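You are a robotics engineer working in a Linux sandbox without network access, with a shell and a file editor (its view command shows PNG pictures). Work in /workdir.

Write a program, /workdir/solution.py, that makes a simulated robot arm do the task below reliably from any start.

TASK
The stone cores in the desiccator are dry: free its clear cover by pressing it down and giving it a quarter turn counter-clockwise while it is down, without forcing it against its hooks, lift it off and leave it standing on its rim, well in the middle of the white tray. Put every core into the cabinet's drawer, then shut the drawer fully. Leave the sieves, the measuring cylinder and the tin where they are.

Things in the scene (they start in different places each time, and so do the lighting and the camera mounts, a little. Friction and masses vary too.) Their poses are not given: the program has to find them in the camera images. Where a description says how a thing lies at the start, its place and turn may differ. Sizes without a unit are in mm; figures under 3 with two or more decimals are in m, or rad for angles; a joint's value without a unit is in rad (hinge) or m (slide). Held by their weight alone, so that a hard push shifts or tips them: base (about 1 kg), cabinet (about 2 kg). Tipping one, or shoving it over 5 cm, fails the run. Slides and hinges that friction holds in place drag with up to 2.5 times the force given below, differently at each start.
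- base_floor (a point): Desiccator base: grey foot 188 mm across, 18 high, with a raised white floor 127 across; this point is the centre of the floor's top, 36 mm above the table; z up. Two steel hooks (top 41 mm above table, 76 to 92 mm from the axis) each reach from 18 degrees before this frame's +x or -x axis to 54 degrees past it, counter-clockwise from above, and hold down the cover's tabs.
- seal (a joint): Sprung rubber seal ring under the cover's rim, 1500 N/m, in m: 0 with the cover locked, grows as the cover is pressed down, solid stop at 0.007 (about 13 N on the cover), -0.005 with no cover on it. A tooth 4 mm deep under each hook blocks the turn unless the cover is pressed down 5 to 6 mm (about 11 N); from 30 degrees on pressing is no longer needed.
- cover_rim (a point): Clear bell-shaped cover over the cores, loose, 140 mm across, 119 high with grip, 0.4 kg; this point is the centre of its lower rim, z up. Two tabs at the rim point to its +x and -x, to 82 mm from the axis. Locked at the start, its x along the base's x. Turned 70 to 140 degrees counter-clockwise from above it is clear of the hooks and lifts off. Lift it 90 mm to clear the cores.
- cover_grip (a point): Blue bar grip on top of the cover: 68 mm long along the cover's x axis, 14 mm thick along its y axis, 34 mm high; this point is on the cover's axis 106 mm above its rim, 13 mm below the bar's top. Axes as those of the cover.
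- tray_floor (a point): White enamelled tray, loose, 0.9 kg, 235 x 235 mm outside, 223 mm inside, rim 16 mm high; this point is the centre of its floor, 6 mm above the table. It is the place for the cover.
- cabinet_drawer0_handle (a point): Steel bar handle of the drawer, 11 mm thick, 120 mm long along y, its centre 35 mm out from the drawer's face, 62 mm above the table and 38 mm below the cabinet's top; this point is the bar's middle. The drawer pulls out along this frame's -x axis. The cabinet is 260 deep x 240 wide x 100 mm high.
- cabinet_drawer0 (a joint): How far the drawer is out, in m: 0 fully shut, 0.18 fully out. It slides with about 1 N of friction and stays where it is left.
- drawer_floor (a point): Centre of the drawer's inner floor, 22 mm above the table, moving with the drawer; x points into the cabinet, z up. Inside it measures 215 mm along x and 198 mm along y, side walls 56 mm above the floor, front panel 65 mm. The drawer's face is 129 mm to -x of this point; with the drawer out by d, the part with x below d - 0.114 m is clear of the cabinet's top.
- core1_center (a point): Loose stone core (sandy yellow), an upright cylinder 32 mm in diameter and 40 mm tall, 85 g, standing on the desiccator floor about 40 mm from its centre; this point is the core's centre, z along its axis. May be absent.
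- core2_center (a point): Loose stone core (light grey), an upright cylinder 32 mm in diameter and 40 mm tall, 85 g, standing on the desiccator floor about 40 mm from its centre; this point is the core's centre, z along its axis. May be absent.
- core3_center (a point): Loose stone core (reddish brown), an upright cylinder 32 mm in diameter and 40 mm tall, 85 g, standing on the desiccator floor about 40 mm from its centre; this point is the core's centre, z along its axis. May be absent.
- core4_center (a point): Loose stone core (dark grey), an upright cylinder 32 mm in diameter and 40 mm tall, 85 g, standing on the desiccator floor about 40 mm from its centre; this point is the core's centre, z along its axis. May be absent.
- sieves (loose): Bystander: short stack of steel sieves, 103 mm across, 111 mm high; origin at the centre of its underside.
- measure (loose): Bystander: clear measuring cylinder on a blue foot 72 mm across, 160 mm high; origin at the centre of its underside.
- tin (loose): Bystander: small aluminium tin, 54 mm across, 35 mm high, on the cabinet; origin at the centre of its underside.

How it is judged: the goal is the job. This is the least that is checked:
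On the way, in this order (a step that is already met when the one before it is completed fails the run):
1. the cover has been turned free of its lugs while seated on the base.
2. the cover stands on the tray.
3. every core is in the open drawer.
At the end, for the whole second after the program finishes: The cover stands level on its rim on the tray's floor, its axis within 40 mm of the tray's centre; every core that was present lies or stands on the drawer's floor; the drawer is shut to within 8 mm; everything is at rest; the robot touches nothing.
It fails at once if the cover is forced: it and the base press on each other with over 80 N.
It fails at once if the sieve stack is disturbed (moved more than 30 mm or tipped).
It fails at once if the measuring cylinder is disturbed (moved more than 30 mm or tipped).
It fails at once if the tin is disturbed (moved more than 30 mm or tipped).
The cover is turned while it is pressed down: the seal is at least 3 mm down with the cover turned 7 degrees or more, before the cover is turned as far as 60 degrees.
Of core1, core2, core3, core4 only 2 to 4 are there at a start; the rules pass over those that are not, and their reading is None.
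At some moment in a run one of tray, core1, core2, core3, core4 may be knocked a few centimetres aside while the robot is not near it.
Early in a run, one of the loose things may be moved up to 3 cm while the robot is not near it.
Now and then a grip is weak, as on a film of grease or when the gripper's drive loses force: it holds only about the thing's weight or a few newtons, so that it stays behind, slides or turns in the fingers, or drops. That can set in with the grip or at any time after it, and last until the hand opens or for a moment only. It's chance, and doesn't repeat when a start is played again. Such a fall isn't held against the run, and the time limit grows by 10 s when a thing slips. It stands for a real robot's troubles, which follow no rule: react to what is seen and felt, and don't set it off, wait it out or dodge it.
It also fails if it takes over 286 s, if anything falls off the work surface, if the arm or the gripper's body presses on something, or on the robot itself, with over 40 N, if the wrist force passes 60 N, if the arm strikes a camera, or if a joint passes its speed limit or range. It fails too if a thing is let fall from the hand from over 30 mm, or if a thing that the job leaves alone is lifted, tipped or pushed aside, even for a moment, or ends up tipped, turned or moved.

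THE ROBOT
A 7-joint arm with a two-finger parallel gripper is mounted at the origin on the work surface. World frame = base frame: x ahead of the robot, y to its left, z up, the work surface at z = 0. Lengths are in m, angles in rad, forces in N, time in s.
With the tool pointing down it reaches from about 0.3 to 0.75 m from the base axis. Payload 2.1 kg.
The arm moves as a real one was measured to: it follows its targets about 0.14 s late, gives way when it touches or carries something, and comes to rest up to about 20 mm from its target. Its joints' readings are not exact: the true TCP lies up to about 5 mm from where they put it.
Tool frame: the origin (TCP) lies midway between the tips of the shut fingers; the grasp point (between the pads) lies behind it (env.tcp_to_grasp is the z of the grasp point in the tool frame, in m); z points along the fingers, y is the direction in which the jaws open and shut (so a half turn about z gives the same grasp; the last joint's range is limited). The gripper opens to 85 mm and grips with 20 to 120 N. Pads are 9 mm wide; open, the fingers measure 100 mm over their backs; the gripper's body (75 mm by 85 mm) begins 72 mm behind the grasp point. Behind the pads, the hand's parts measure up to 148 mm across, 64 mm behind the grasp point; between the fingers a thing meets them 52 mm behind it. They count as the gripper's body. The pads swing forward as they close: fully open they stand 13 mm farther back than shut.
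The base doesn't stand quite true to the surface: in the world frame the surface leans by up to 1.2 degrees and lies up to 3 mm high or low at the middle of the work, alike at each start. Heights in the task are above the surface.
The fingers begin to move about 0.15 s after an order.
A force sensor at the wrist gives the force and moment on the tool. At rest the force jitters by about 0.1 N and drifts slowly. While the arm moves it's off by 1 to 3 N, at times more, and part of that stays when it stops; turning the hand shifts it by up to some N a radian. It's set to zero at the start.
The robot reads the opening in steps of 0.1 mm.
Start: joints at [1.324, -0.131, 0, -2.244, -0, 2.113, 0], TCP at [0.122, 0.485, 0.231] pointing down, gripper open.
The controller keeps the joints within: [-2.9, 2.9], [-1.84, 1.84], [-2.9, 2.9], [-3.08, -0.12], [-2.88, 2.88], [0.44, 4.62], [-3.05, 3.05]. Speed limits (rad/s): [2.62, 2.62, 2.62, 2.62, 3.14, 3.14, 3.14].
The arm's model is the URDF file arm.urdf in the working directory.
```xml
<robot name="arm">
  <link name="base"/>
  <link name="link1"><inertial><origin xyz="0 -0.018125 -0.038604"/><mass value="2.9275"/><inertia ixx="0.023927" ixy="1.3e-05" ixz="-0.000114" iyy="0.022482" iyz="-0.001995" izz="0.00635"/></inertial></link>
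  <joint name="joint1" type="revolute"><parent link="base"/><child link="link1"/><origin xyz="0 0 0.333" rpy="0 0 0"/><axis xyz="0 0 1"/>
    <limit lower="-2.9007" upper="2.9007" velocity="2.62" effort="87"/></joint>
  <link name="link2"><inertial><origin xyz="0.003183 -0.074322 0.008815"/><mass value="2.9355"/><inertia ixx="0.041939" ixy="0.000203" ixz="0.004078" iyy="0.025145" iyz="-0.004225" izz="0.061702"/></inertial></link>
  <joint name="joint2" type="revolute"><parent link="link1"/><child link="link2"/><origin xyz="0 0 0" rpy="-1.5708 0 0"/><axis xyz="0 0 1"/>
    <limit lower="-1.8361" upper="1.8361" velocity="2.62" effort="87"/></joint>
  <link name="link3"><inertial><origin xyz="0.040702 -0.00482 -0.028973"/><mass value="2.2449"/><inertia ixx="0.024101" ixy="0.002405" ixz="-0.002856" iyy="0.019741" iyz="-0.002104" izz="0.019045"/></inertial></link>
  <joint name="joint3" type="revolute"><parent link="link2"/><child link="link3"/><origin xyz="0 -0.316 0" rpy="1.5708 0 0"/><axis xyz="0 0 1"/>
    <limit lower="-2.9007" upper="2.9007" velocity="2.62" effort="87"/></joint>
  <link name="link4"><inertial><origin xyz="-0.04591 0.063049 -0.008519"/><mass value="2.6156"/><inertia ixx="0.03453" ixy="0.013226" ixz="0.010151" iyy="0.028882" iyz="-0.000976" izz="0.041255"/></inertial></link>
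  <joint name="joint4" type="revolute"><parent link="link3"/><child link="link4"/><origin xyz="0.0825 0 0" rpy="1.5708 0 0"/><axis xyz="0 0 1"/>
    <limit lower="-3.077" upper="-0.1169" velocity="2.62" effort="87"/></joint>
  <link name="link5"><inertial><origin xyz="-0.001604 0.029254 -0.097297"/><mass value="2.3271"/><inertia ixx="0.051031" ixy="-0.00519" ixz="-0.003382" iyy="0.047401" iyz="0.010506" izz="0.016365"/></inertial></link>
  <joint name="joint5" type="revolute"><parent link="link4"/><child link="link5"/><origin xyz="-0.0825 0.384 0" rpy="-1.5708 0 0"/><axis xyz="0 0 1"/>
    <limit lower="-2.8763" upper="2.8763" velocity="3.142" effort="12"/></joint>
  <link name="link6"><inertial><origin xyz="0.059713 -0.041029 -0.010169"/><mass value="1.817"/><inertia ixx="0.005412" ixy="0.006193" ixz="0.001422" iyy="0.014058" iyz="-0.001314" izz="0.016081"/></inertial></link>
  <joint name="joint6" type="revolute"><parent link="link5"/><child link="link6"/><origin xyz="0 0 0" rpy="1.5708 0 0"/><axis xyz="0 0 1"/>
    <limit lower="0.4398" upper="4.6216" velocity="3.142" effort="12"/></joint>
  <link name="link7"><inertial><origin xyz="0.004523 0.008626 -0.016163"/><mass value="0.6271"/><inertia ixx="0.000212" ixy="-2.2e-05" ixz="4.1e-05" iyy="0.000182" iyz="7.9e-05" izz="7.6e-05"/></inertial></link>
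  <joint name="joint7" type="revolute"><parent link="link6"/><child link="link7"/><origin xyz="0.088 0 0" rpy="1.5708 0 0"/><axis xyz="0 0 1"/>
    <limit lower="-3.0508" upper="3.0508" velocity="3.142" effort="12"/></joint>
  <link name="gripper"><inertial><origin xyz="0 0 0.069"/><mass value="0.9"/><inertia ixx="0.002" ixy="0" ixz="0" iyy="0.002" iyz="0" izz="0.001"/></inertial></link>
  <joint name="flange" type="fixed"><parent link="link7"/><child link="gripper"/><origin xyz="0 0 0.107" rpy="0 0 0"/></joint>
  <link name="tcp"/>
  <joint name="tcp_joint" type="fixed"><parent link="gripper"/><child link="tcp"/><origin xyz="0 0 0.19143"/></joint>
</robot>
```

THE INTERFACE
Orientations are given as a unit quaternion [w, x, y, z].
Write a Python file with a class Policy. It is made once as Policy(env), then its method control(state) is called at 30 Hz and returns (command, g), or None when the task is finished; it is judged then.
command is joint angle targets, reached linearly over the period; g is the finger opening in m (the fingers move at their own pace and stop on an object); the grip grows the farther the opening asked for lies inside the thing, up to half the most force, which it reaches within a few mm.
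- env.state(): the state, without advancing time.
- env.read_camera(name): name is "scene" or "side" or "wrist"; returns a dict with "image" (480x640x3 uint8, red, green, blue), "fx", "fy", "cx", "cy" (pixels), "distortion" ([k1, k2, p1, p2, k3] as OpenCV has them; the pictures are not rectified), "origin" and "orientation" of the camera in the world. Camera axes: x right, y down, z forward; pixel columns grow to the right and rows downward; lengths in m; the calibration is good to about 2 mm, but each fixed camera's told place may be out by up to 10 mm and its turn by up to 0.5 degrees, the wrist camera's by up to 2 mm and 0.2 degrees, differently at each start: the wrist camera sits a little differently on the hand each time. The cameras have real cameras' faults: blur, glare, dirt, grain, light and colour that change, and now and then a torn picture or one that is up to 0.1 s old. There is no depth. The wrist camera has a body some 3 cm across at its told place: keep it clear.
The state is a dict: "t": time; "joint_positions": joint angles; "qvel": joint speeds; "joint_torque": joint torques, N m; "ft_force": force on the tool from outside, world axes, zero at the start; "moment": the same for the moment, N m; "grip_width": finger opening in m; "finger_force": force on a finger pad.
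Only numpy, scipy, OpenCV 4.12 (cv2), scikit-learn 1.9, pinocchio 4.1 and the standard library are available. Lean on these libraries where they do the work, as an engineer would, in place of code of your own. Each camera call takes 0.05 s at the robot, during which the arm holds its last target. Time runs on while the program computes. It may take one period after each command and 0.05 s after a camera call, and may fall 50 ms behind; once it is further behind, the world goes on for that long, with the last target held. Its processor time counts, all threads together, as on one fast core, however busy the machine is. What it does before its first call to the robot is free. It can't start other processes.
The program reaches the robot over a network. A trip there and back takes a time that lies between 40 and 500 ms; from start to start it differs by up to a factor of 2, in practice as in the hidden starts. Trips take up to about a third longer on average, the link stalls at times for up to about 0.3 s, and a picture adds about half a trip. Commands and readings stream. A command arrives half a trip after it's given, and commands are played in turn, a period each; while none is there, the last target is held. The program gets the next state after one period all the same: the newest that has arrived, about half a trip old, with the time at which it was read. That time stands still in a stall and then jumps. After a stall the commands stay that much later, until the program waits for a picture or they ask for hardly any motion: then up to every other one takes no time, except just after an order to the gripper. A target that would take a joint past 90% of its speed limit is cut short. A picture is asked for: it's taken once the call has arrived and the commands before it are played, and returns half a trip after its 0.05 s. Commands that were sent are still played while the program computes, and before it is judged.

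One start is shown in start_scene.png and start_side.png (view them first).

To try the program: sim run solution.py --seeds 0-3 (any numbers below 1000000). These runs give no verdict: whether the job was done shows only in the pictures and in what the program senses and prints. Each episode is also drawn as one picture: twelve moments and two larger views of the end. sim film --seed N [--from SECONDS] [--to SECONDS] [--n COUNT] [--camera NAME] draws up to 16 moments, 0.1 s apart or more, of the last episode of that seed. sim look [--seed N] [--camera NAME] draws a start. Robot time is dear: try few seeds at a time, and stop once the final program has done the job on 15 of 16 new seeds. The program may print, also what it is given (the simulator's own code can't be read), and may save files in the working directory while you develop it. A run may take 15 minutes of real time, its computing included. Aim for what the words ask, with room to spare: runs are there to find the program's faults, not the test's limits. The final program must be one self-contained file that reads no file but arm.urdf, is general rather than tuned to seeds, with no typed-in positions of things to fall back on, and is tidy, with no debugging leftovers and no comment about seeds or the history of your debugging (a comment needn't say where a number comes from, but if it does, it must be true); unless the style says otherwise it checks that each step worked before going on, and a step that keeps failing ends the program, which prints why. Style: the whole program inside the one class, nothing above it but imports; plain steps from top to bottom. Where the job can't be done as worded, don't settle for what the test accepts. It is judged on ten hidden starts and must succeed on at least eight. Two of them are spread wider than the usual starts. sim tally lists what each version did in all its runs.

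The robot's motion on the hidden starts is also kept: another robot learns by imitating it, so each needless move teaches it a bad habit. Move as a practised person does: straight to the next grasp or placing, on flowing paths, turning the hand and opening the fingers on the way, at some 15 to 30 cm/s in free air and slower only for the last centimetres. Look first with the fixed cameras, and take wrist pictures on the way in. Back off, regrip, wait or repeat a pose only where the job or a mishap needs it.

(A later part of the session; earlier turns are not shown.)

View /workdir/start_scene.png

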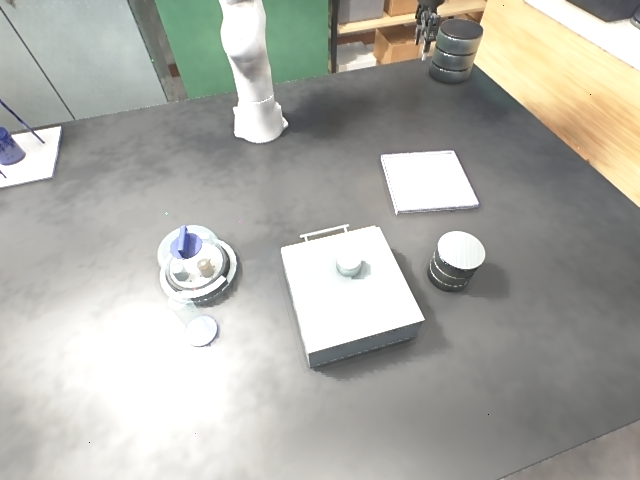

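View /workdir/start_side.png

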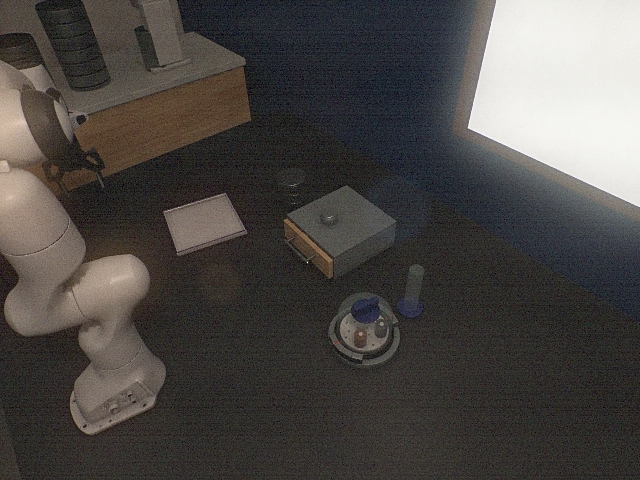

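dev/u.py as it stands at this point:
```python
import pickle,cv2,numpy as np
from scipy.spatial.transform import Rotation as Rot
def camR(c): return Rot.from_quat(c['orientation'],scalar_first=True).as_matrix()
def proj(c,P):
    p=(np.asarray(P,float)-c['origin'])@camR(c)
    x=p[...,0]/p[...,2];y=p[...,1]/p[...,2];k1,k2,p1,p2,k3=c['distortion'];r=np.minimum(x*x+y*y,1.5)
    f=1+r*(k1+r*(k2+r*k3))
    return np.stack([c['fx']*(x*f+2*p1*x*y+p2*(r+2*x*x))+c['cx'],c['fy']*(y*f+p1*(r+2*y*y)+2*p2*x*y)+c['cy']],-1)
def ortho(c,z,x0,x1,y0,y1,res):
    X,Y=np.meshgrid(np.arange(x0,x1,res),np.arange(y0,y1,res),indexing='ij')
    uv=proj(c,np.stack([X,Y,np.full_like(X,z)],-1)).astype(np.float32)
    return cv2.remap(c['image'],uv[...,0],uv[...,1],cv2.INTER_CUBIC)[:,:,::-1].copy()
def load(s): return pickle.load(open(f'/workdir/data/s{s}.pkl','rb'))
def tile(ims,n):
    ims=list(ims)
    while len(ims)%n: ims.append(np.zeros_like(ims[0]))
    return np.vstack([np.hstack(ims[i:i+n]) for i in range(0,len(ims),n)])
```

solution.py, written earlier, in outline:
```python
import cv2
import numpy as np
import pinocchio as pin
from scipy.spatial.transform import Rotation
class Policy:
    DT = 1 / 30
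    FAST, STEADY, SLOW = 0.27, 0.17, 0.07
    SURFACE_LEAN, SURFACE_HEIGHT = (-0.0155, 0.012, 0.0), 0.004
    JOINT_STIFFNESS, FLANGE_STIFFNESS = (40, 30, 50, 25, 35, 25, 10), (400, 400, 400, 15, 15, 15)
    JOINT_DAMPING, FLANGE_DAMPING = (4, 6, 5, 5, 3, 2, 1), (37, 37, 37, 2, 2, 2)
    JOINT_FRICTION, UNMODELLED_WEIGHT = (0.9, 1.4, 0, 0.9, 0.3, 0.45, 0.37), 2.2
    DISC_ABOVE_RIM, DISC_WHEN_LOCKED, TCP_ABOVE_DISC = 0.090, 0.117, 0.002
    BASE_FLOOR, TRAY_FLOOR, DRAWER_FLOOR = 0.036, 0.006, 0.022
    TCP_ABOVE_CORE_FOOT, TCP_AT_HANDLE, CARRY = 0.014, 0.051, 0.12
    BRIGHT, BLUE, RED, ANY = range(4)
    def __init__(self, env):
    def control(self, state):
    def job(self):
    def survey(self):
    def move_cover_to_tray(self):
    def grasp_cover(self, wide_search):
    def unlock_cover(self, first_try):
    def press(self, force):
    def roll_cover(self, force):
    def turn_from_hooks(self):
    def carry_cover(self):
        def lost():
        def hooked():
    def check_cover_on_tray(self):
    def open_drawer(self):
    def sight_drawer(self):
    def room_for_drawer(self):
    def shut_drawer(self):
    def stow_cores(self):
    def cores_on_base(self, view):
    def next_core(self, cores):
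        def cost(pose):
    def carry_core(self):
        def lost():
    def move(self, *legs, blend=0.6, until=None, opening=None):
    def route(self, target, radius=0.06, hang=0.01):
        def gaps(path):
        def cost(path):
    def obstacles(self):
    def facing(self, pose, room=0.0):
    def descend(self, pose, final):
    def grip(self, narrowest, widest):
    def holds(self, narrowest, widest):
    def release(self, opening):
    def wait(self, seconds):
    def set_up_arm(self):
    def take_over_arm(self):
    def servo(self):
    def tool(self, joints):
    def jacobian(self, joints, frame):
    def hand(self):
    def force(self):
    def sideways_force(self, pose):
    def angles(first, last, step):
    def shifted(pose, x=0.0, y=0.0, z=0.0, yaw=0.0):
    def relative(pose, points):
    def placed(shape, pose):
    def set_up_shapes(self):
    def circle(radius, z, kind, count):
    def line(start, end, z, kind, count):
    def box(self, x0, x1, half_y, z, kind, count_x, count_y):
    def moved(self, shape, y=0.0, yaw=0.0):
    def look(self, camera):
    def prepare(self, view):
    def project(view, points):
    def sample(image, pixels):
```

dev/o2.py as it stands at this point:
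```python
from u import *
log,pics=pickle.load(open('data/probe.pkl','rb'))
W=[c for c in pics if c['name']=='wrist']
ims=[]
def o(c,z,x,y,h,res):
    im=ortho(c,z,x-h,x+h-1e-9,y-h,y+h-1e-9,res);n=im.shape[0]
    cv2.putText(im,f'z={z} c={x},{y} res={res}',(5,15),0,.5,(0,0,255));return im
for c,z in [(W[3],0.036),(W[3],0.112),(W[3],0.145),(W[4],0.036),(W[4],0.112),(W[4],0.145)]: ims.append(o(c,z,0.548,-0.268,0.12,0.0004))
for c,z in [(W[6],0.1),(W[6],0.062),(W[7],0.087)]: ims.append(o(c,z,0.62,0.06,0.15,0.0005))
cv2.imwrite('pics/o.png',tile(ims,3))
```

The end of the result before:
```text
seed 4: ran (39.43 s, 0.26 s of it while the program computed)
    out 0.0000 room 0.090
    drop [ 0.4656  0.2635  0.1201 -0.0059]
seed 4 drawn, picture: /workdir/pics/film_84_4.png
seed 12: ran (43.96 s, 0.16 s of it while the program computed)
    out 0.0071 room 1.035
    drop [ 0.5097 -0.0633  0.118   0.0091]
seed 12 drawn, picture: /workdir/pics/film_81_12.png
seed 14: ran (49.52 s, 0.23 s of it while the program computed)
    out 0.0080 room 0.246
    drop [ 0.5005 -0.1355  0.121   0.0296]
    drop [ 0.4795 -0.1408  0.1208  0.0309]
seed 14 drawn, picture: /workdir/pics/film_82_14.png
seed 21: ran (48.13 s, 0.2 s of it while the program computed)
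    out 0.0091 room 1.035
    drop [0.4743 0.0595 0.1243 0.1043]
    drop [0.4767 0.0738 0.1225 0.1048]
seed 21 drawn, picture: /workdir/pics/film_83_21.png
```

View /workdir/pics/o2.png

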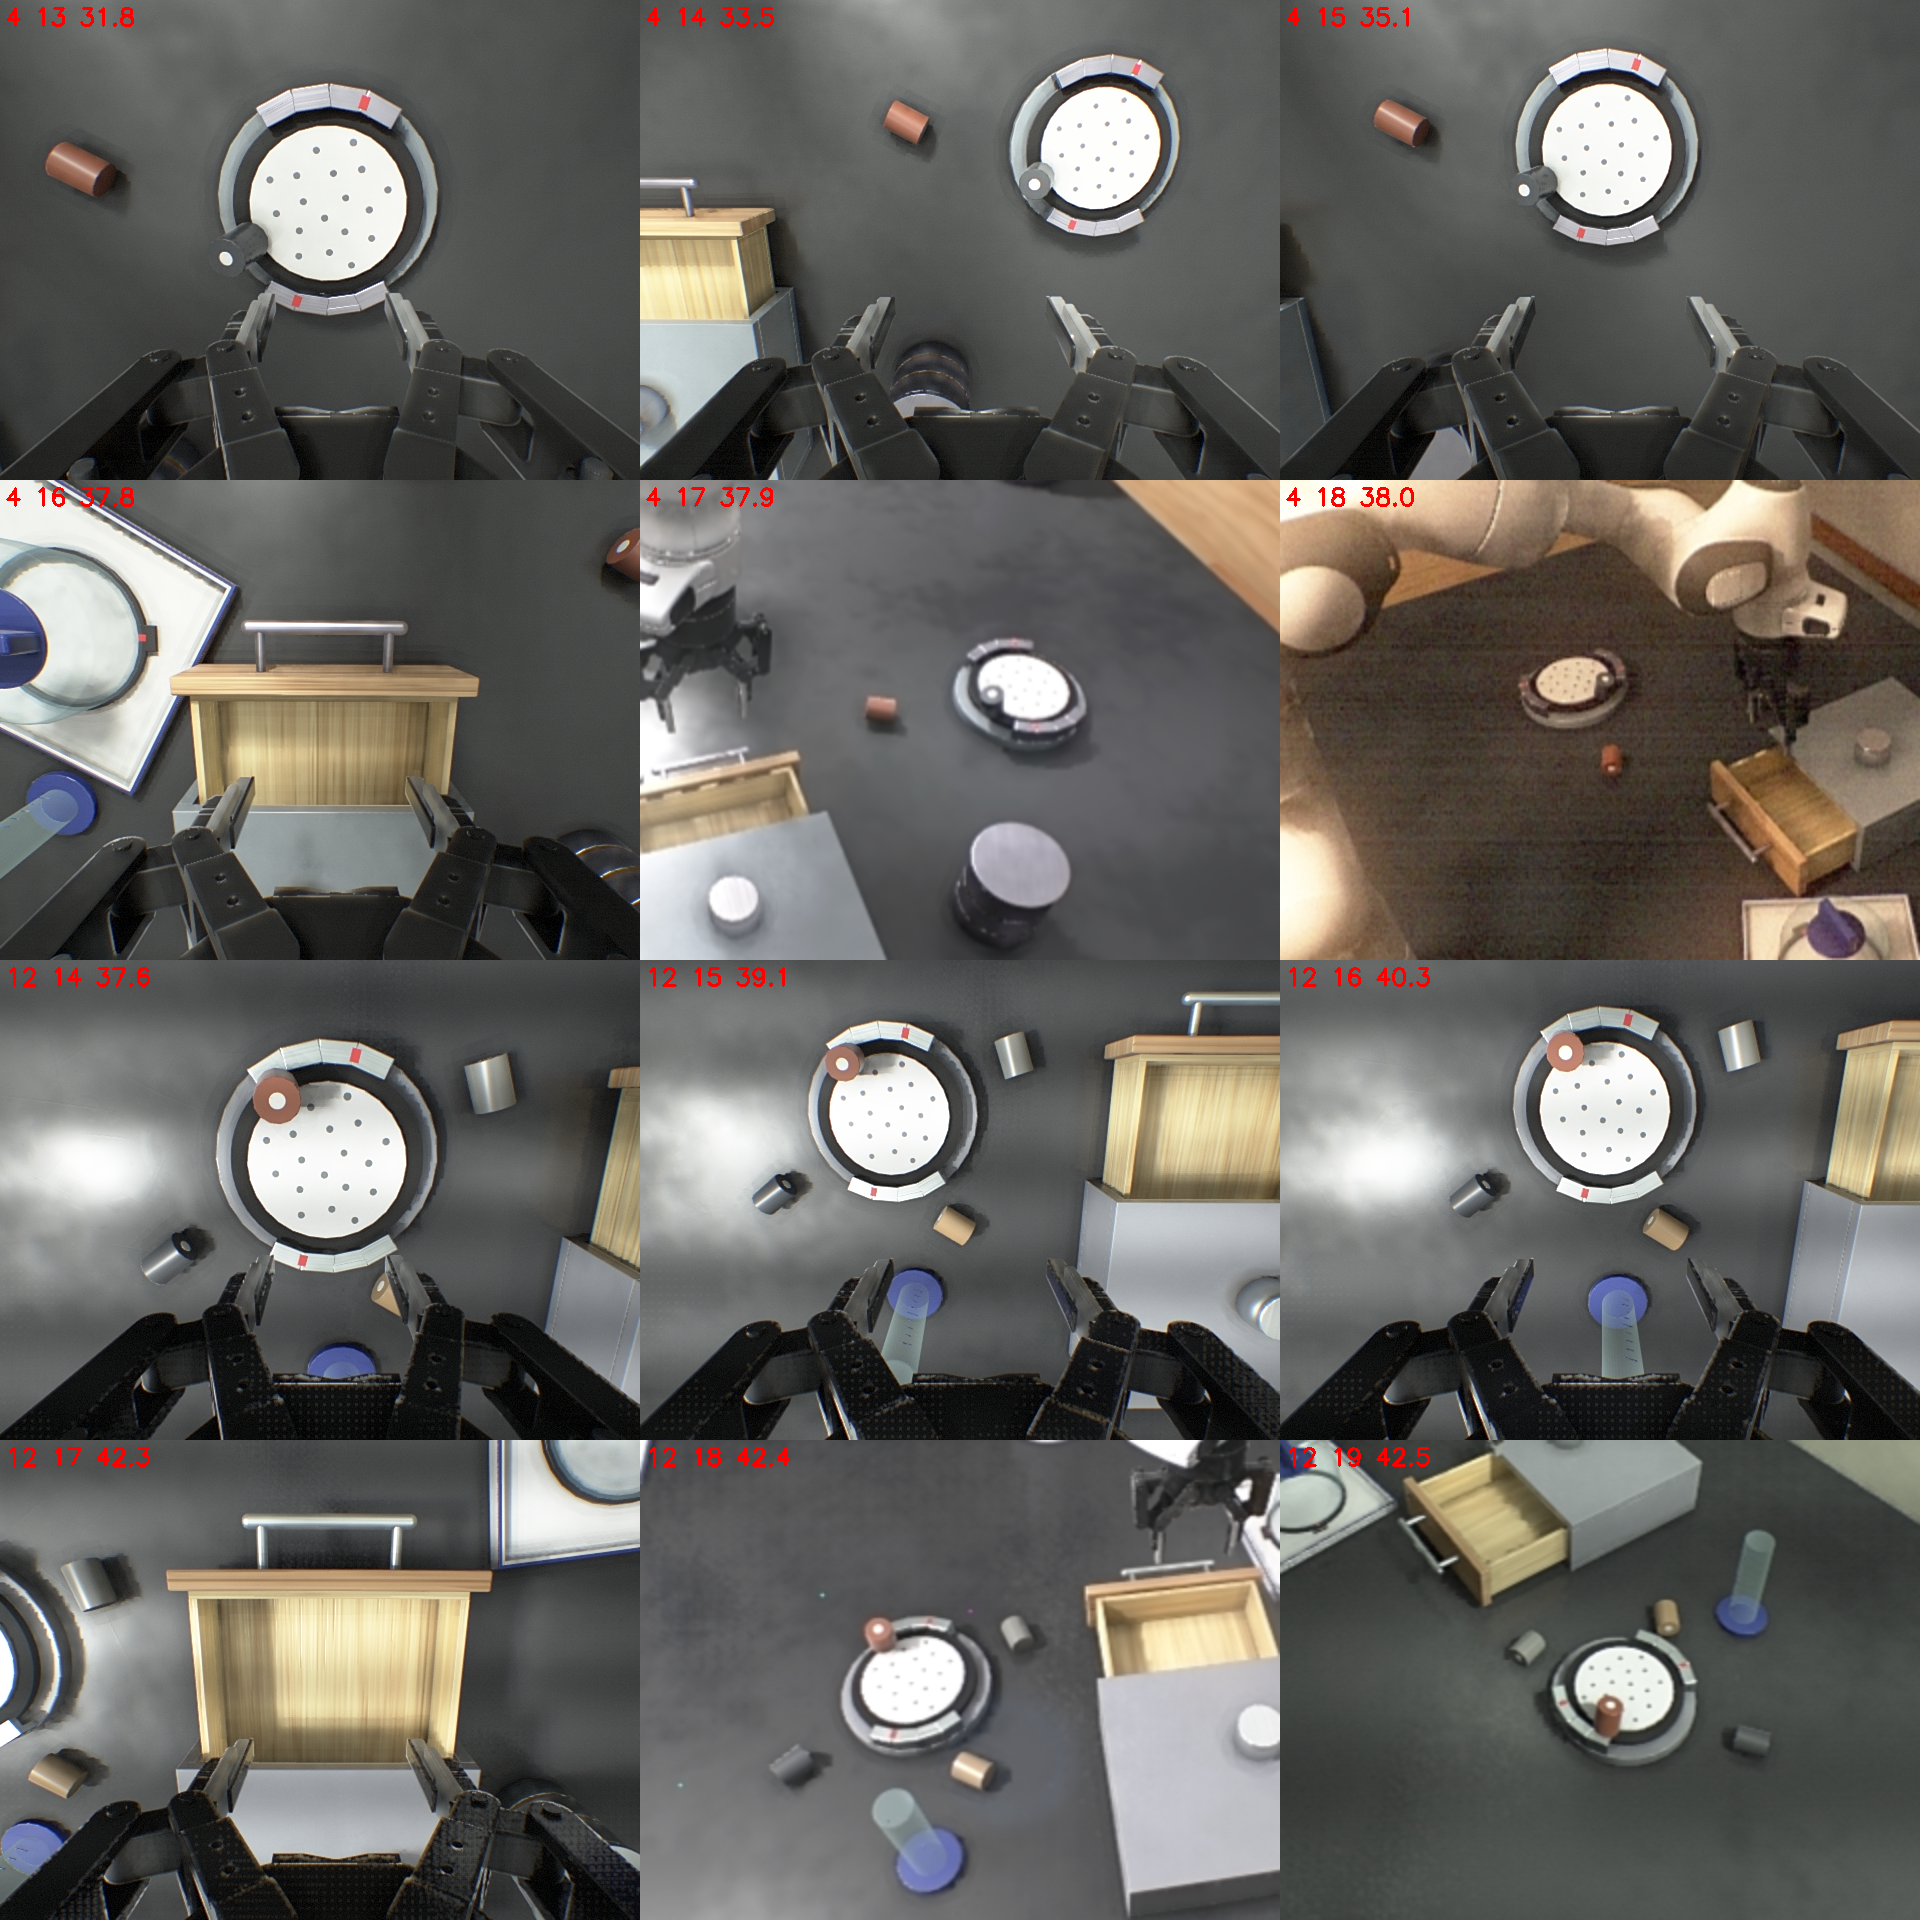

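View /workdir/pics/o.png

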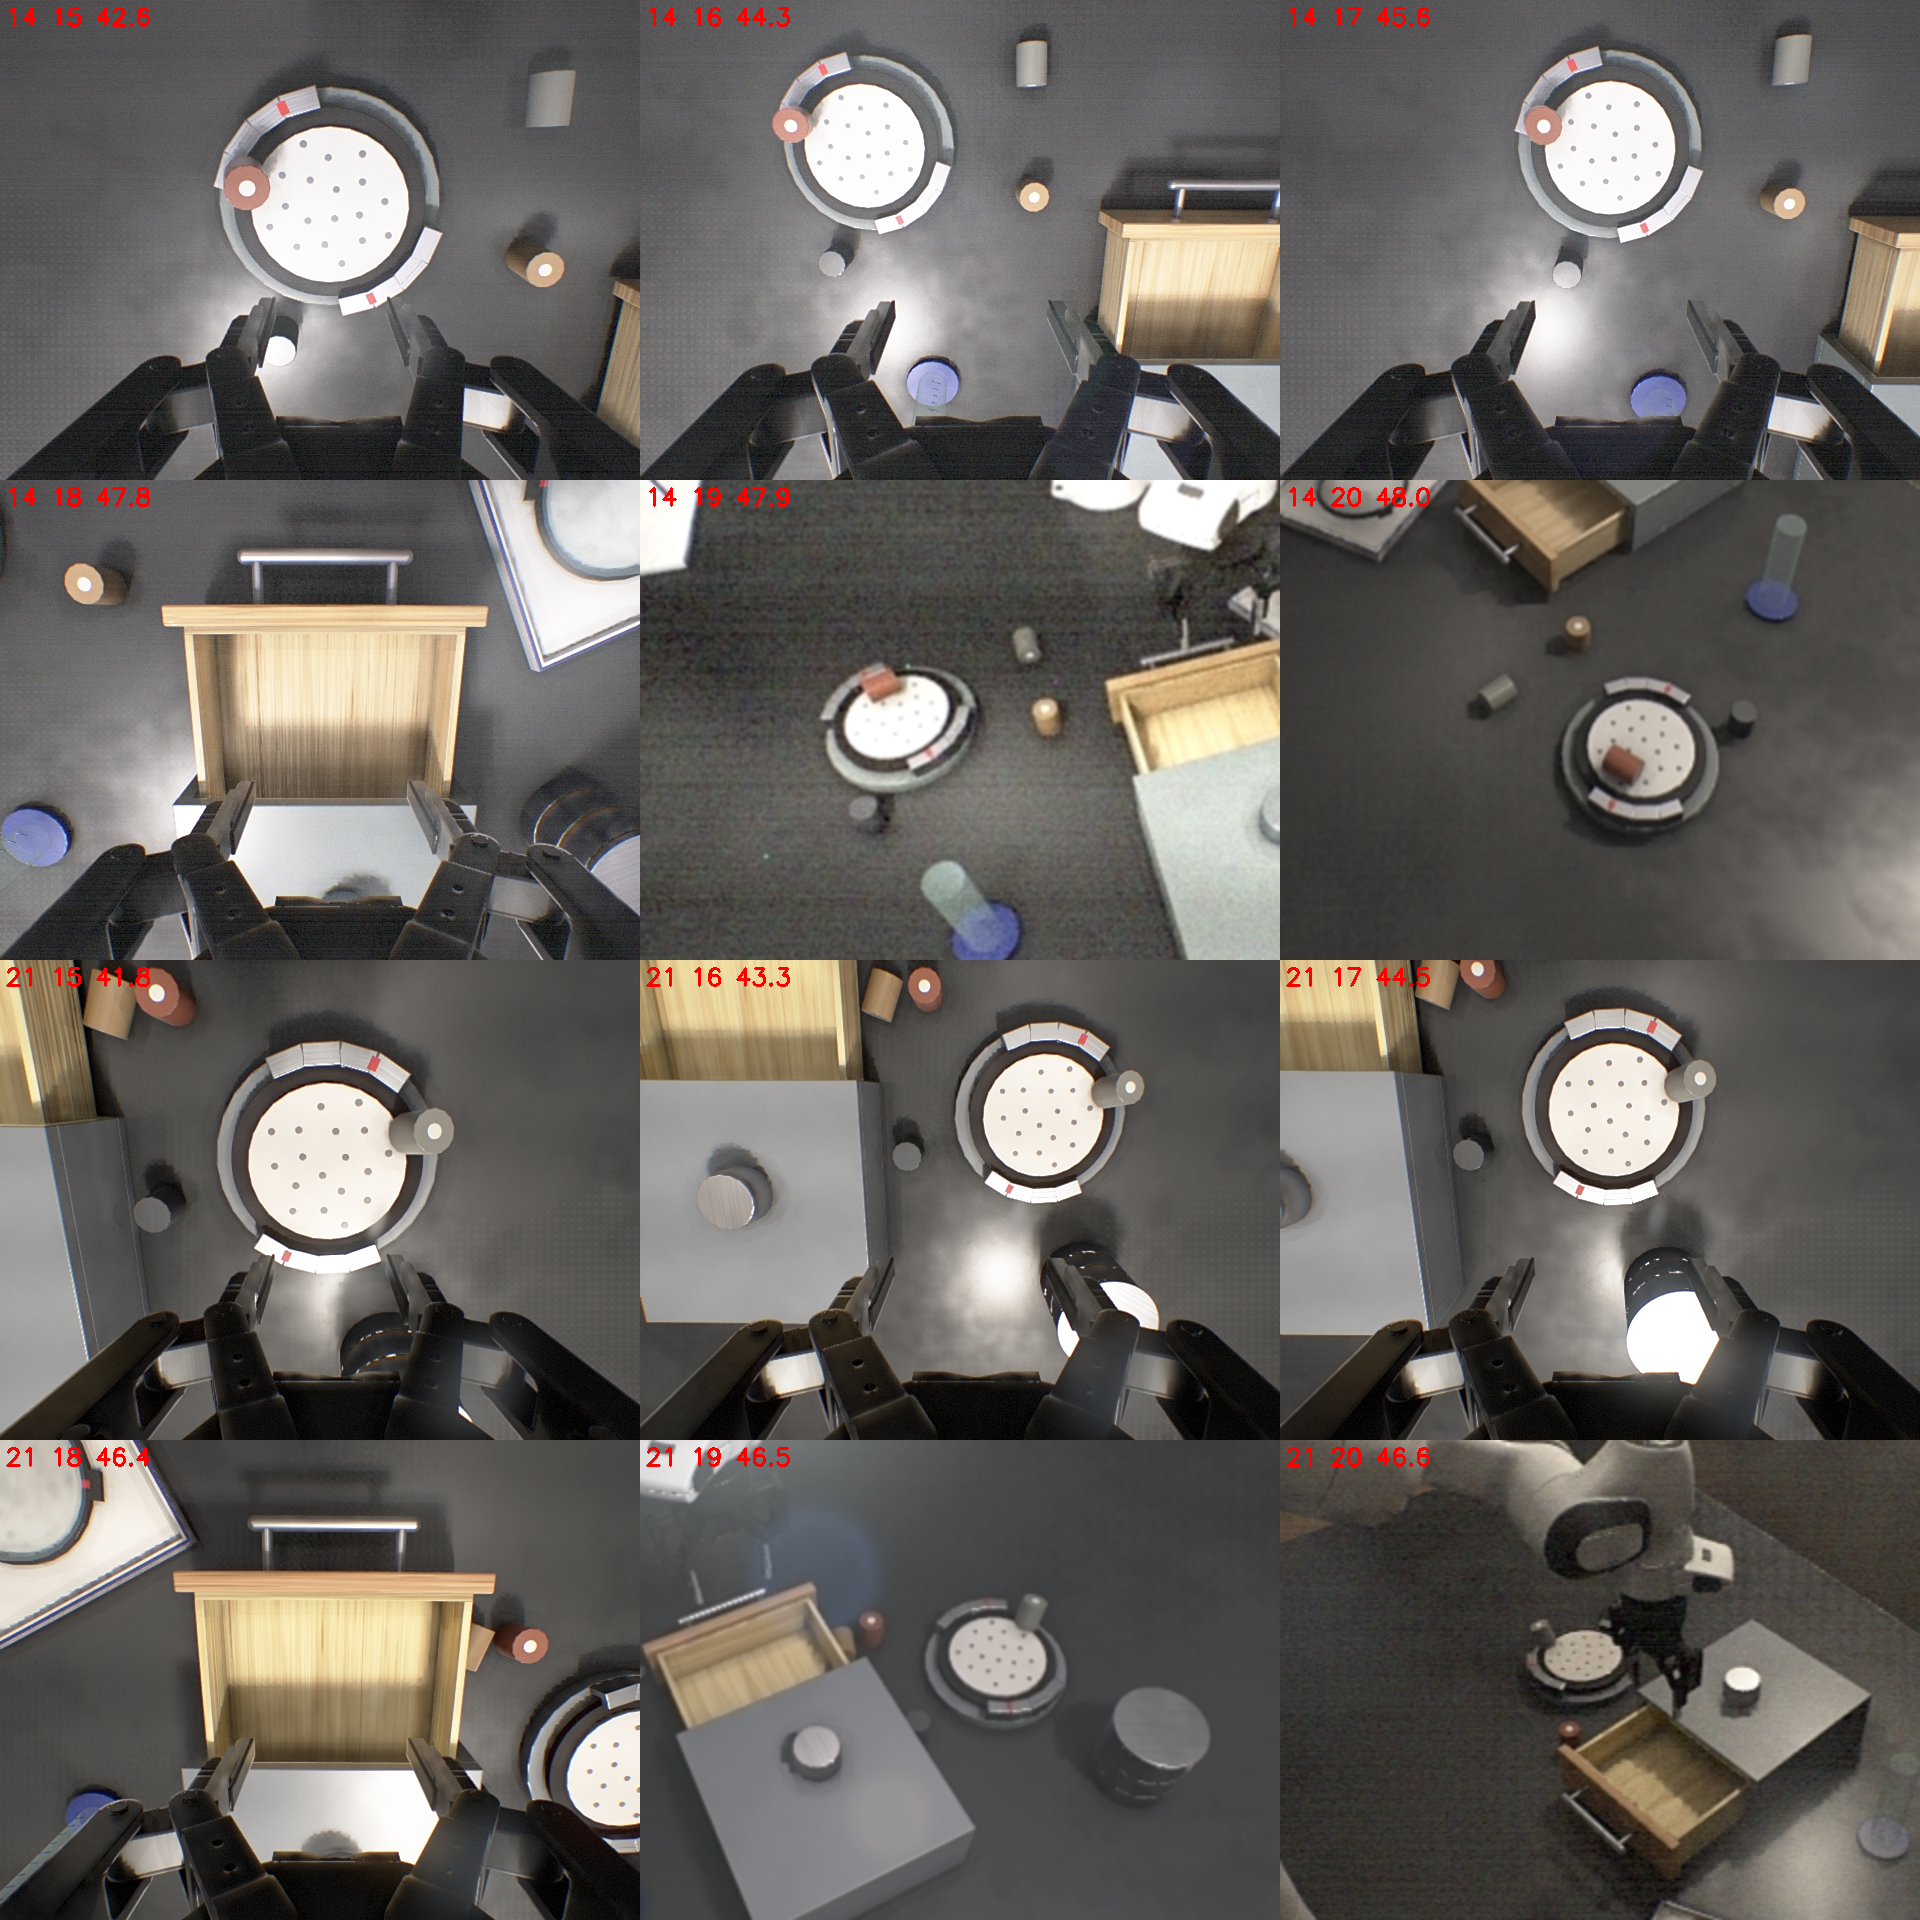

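```bash
cd /workdir && cat > dev/cd.py <<'E'
from u import *
import sys,time; sys.path.insert(0,'.')
from solution import Policy
P=Policy(None)
def axes_family():
    out=[(0,0,1)]
    for tilt,n,full in ((20,8,1),(42,14,1),(66,18,1),(90,12,0)):
        t=np.radians(tilt)
        for a in np.arange(n)*np.pi*(1+full)/n: out.append((np.sin(t)*np.cos(a),np.sin(t)*np.sin(a),np.cos(t)))
    return np.array(out)
AX=axes_family()
def outline(ray,axis):
    """points, tangents (3D), part"""
    a=axis*np.sign(axis@ray+1e-9)
    s=np.cross(a,ray);s/=np.linalg.norm(s)+1e-12
    w=np.cross(s,a)   # toward the eye
    ph=(np.arange(8)+.5)*np.pi/8
    c,n=np.cos(ph)[:,None],np.sin(ph)[:,None]
    L=np.array([-.015,-.005,.005,.015])[:,None]
    pts=[.02*a+.016*(c*s-n*w), -.02*a+.016*(c*s+n*w), .02*a+.016*(c*s+n*w), L*a+.016*s, L*a-.016*s]
    tan=[-n*s-c*w,-n*s+c*w,-n*s+c*w,a+0*L,a+0*L]
    return np.vstack(pts),np.vstack(tan),a
def field(view,centre,cells,step,floor):
    x,y=np.meshgrid(*(centre[i]+step*np.arange(-cells,cells+1) for i in range(2)),indexing='ij')
    pps=step*view['fx']/np.linalg.norm(view['eye']-centre[:3])
    key=('b',round(pps,1))
    if key not in view: view[key]=cv2.GaussianBlur(view['colour'],(0,0),max(.5*pps,.6))
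    plan=P.sample(view[key],P.project(view,np.dstack([x,y,np.full_like(x,centre[2])])))
    gx,gy=(cv2.Sobel(plan,-1,*o) for o in((0,1),(1,0)))
    xx,xy,yy=(gx*gx).sum(2),(gx*gy).sum(2),(gy*gy).sum(2)
    power=xx+yy; power=power+floor[0]*np.percentile(power[::3,::3],30)+floor[1]
    ang=np.arange(12)*np.pi/12;c,s=np.float32([np.cos(ang),np.sin(ang)])[:,:,None,None]
    return ((c*c*xx+2*c*s*xy+s*s*yy)/power)**2,plan
def tile_scores(view,centre,reach=.04,step=.0016,floor=(6,.5),axes=AX):
    n=int(round(reach/step));ray=view['eye']-centre[:3];ray/=np.linalg.norm(ray)
    b=int(.027/ray[2]/step)+2
    maps,plan=field(view,centre,n+b,step,floor)
    win=np.lib.stride_tricks.sliding_window_view(maps,(2*n+1,2*n+1),(1,2))
    res=[]
    for axis in axes:
        p,t,a=outline(ray,axis)
        p,t=(v[:,:2]-v[:,2:]*ray[:2]/ray[2] for v in(p,t))
        sec=np.rint(np.arctan2(t[:,0],-t[:,1])*12/np.pi).astype(int)%12
        ij=np.rint(p/step).astype(int)+b
        v=win[sec,ij[:,0],ij[:,1]]
        sn=np.sqrt(1-(a@ray)**2)
        # six stretches of the silhouette + inner rim
        left=(v[0]+v[8]+sn*v[24:28].sum(0)*1.3+v[1]+v[9])/(4+5.2*sn); right=(v[7]+v[15]+sn*v[28:32].sum(0)*1.3+v[6]+v[14])/(4+5.2*sn)
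        far=v[2:6].mean(0);near=v[10:14].mean(0);inner=v[17:23].mean(0)
        e=.1
        res.append(((left+e)*(right+e)*(far+e)*(np.maximum(near,0)+e)*(inner+e)**.5)**(1/4.5)-e)
    res=np.array(res)
    return res.max(0),res.argmax(0),n,step
def find(view,centre,k,**kw):
    c=[]
    for i in range(-k,k+1):
        for j in range(-k,k+1):
            ce=centre[:3]+[.08*i,.08*j,0]
            u=P.project(view,ce)
            if not(-30<u[0]<670 and -30<u[1]<510): continue
            s,a,n,step=tile_scores(view,ce,**kw)
            for p,q in zip(*np.nonzero((s==cv2.dilate(s,np.ones((9,9))))&(s>.15))):
                c.append((s[p,q],ce+[(p-n)*step,(q-n)*step,0],a[p,q]))
    return c
def nms(c,r=.027):
    out=[]
    for x in sorted(c,key=lambda x:-x[0]):
        if all(np.linalg.norm((x[1]-o[1])[:2])>r for o in out): out.append(x)
    return out
def draw(v,c,n=6):
    im=v['image'][:,:,::-1].copy()
    for s,p,a in c[:n]:
        ray=v['eye']-p;ray/=np.linalg.norm(ray)
        for u in P.project(v,p+outline(ray,AX[a])[0]): cv2.circle(im,tuple(np.rint(u).astype(int)),1,(0,255,0),-1)
        cv2.putText(im,'%d'%(100*s),tuple(P.project(v,p).astype(int)+[-10,5]),0,.55,(0,0,255),2)
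    return im
if __name__=='__main__':
    ims=[]
    for s,I in ((0,(9,18)),(7,(9,13,28)),(10,(25,)),(17,(17,)),(4,(13,15)),(12,(14,16)),(14,(15,17)),(21,(15,16))):
        log,pics=pickle.load(open(f'data/col/run_{s}.pkl','rb'))
        for i in I:
            v=P.prepare(pics[i]);b=v['ctx']['base'];t=time.time()
            c=[x for x in find(v,b+[0,0,.054,0],1) if np.linalg.norm((x[1]-b[:3])[:2])<.095]
            t=time.time()-t
            c+=[x for x in find(v,b+[0,0,.018,0],2) if np.linalg.norm((x[1]-b[:3])[:2])>.1 and P.project(v,x[1])[1]<300]
            c=nms(c);print(s,i,'%.2f'%t,[int(100*x[0]) for x in c[:7]])
            ims.append(draw(v,c)[:360])
    cv2.imwrite('pics/o.png',tile(ims,3))
E
python dev/cd.py
```

View /workdir/pics/o.png

```text
0 9 0.21 [70, 62, 53, 52, 51, 44, 41]
0 18 0.21 [53, 43, 39, 38, 38, 37, 36]
7 9 0.21 [71, 58, 52, 52, 51, 48, 47]
7 13 0.20 [75, 66, 60, 54, 47, 44, 43]
7 28 0.21 [73, 48, 44, 42, 41, 39, 39]
10 25 0.14 [50, 42, 42, 41, 40, 40, 39]
17 17 0.17 [46, 46, 44, 43, 43, 43, 42]
4 13 0.15 [54, 51, 51, 48, 43, 43, 42]
4 15 0.16 [55, 48, 47, 44, 44, 43, 43]
12 14 0.20 [84, 77, 57, 48, 46, 45, 45]
12 16 0.15 [85, 74, 71, 60, 53, 48, 46]
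14 15 0.16 [80, 77, 75, 56, 48, 47, 41]
14 17 0.16 [79, 74, 73, 54, 47, 47, 43]
21 15 0.27 [82, 72, 72, 66, 59, 49, 48]
21 16 0.27 [85, 85, 78, 76, 61, 61, 57]
```

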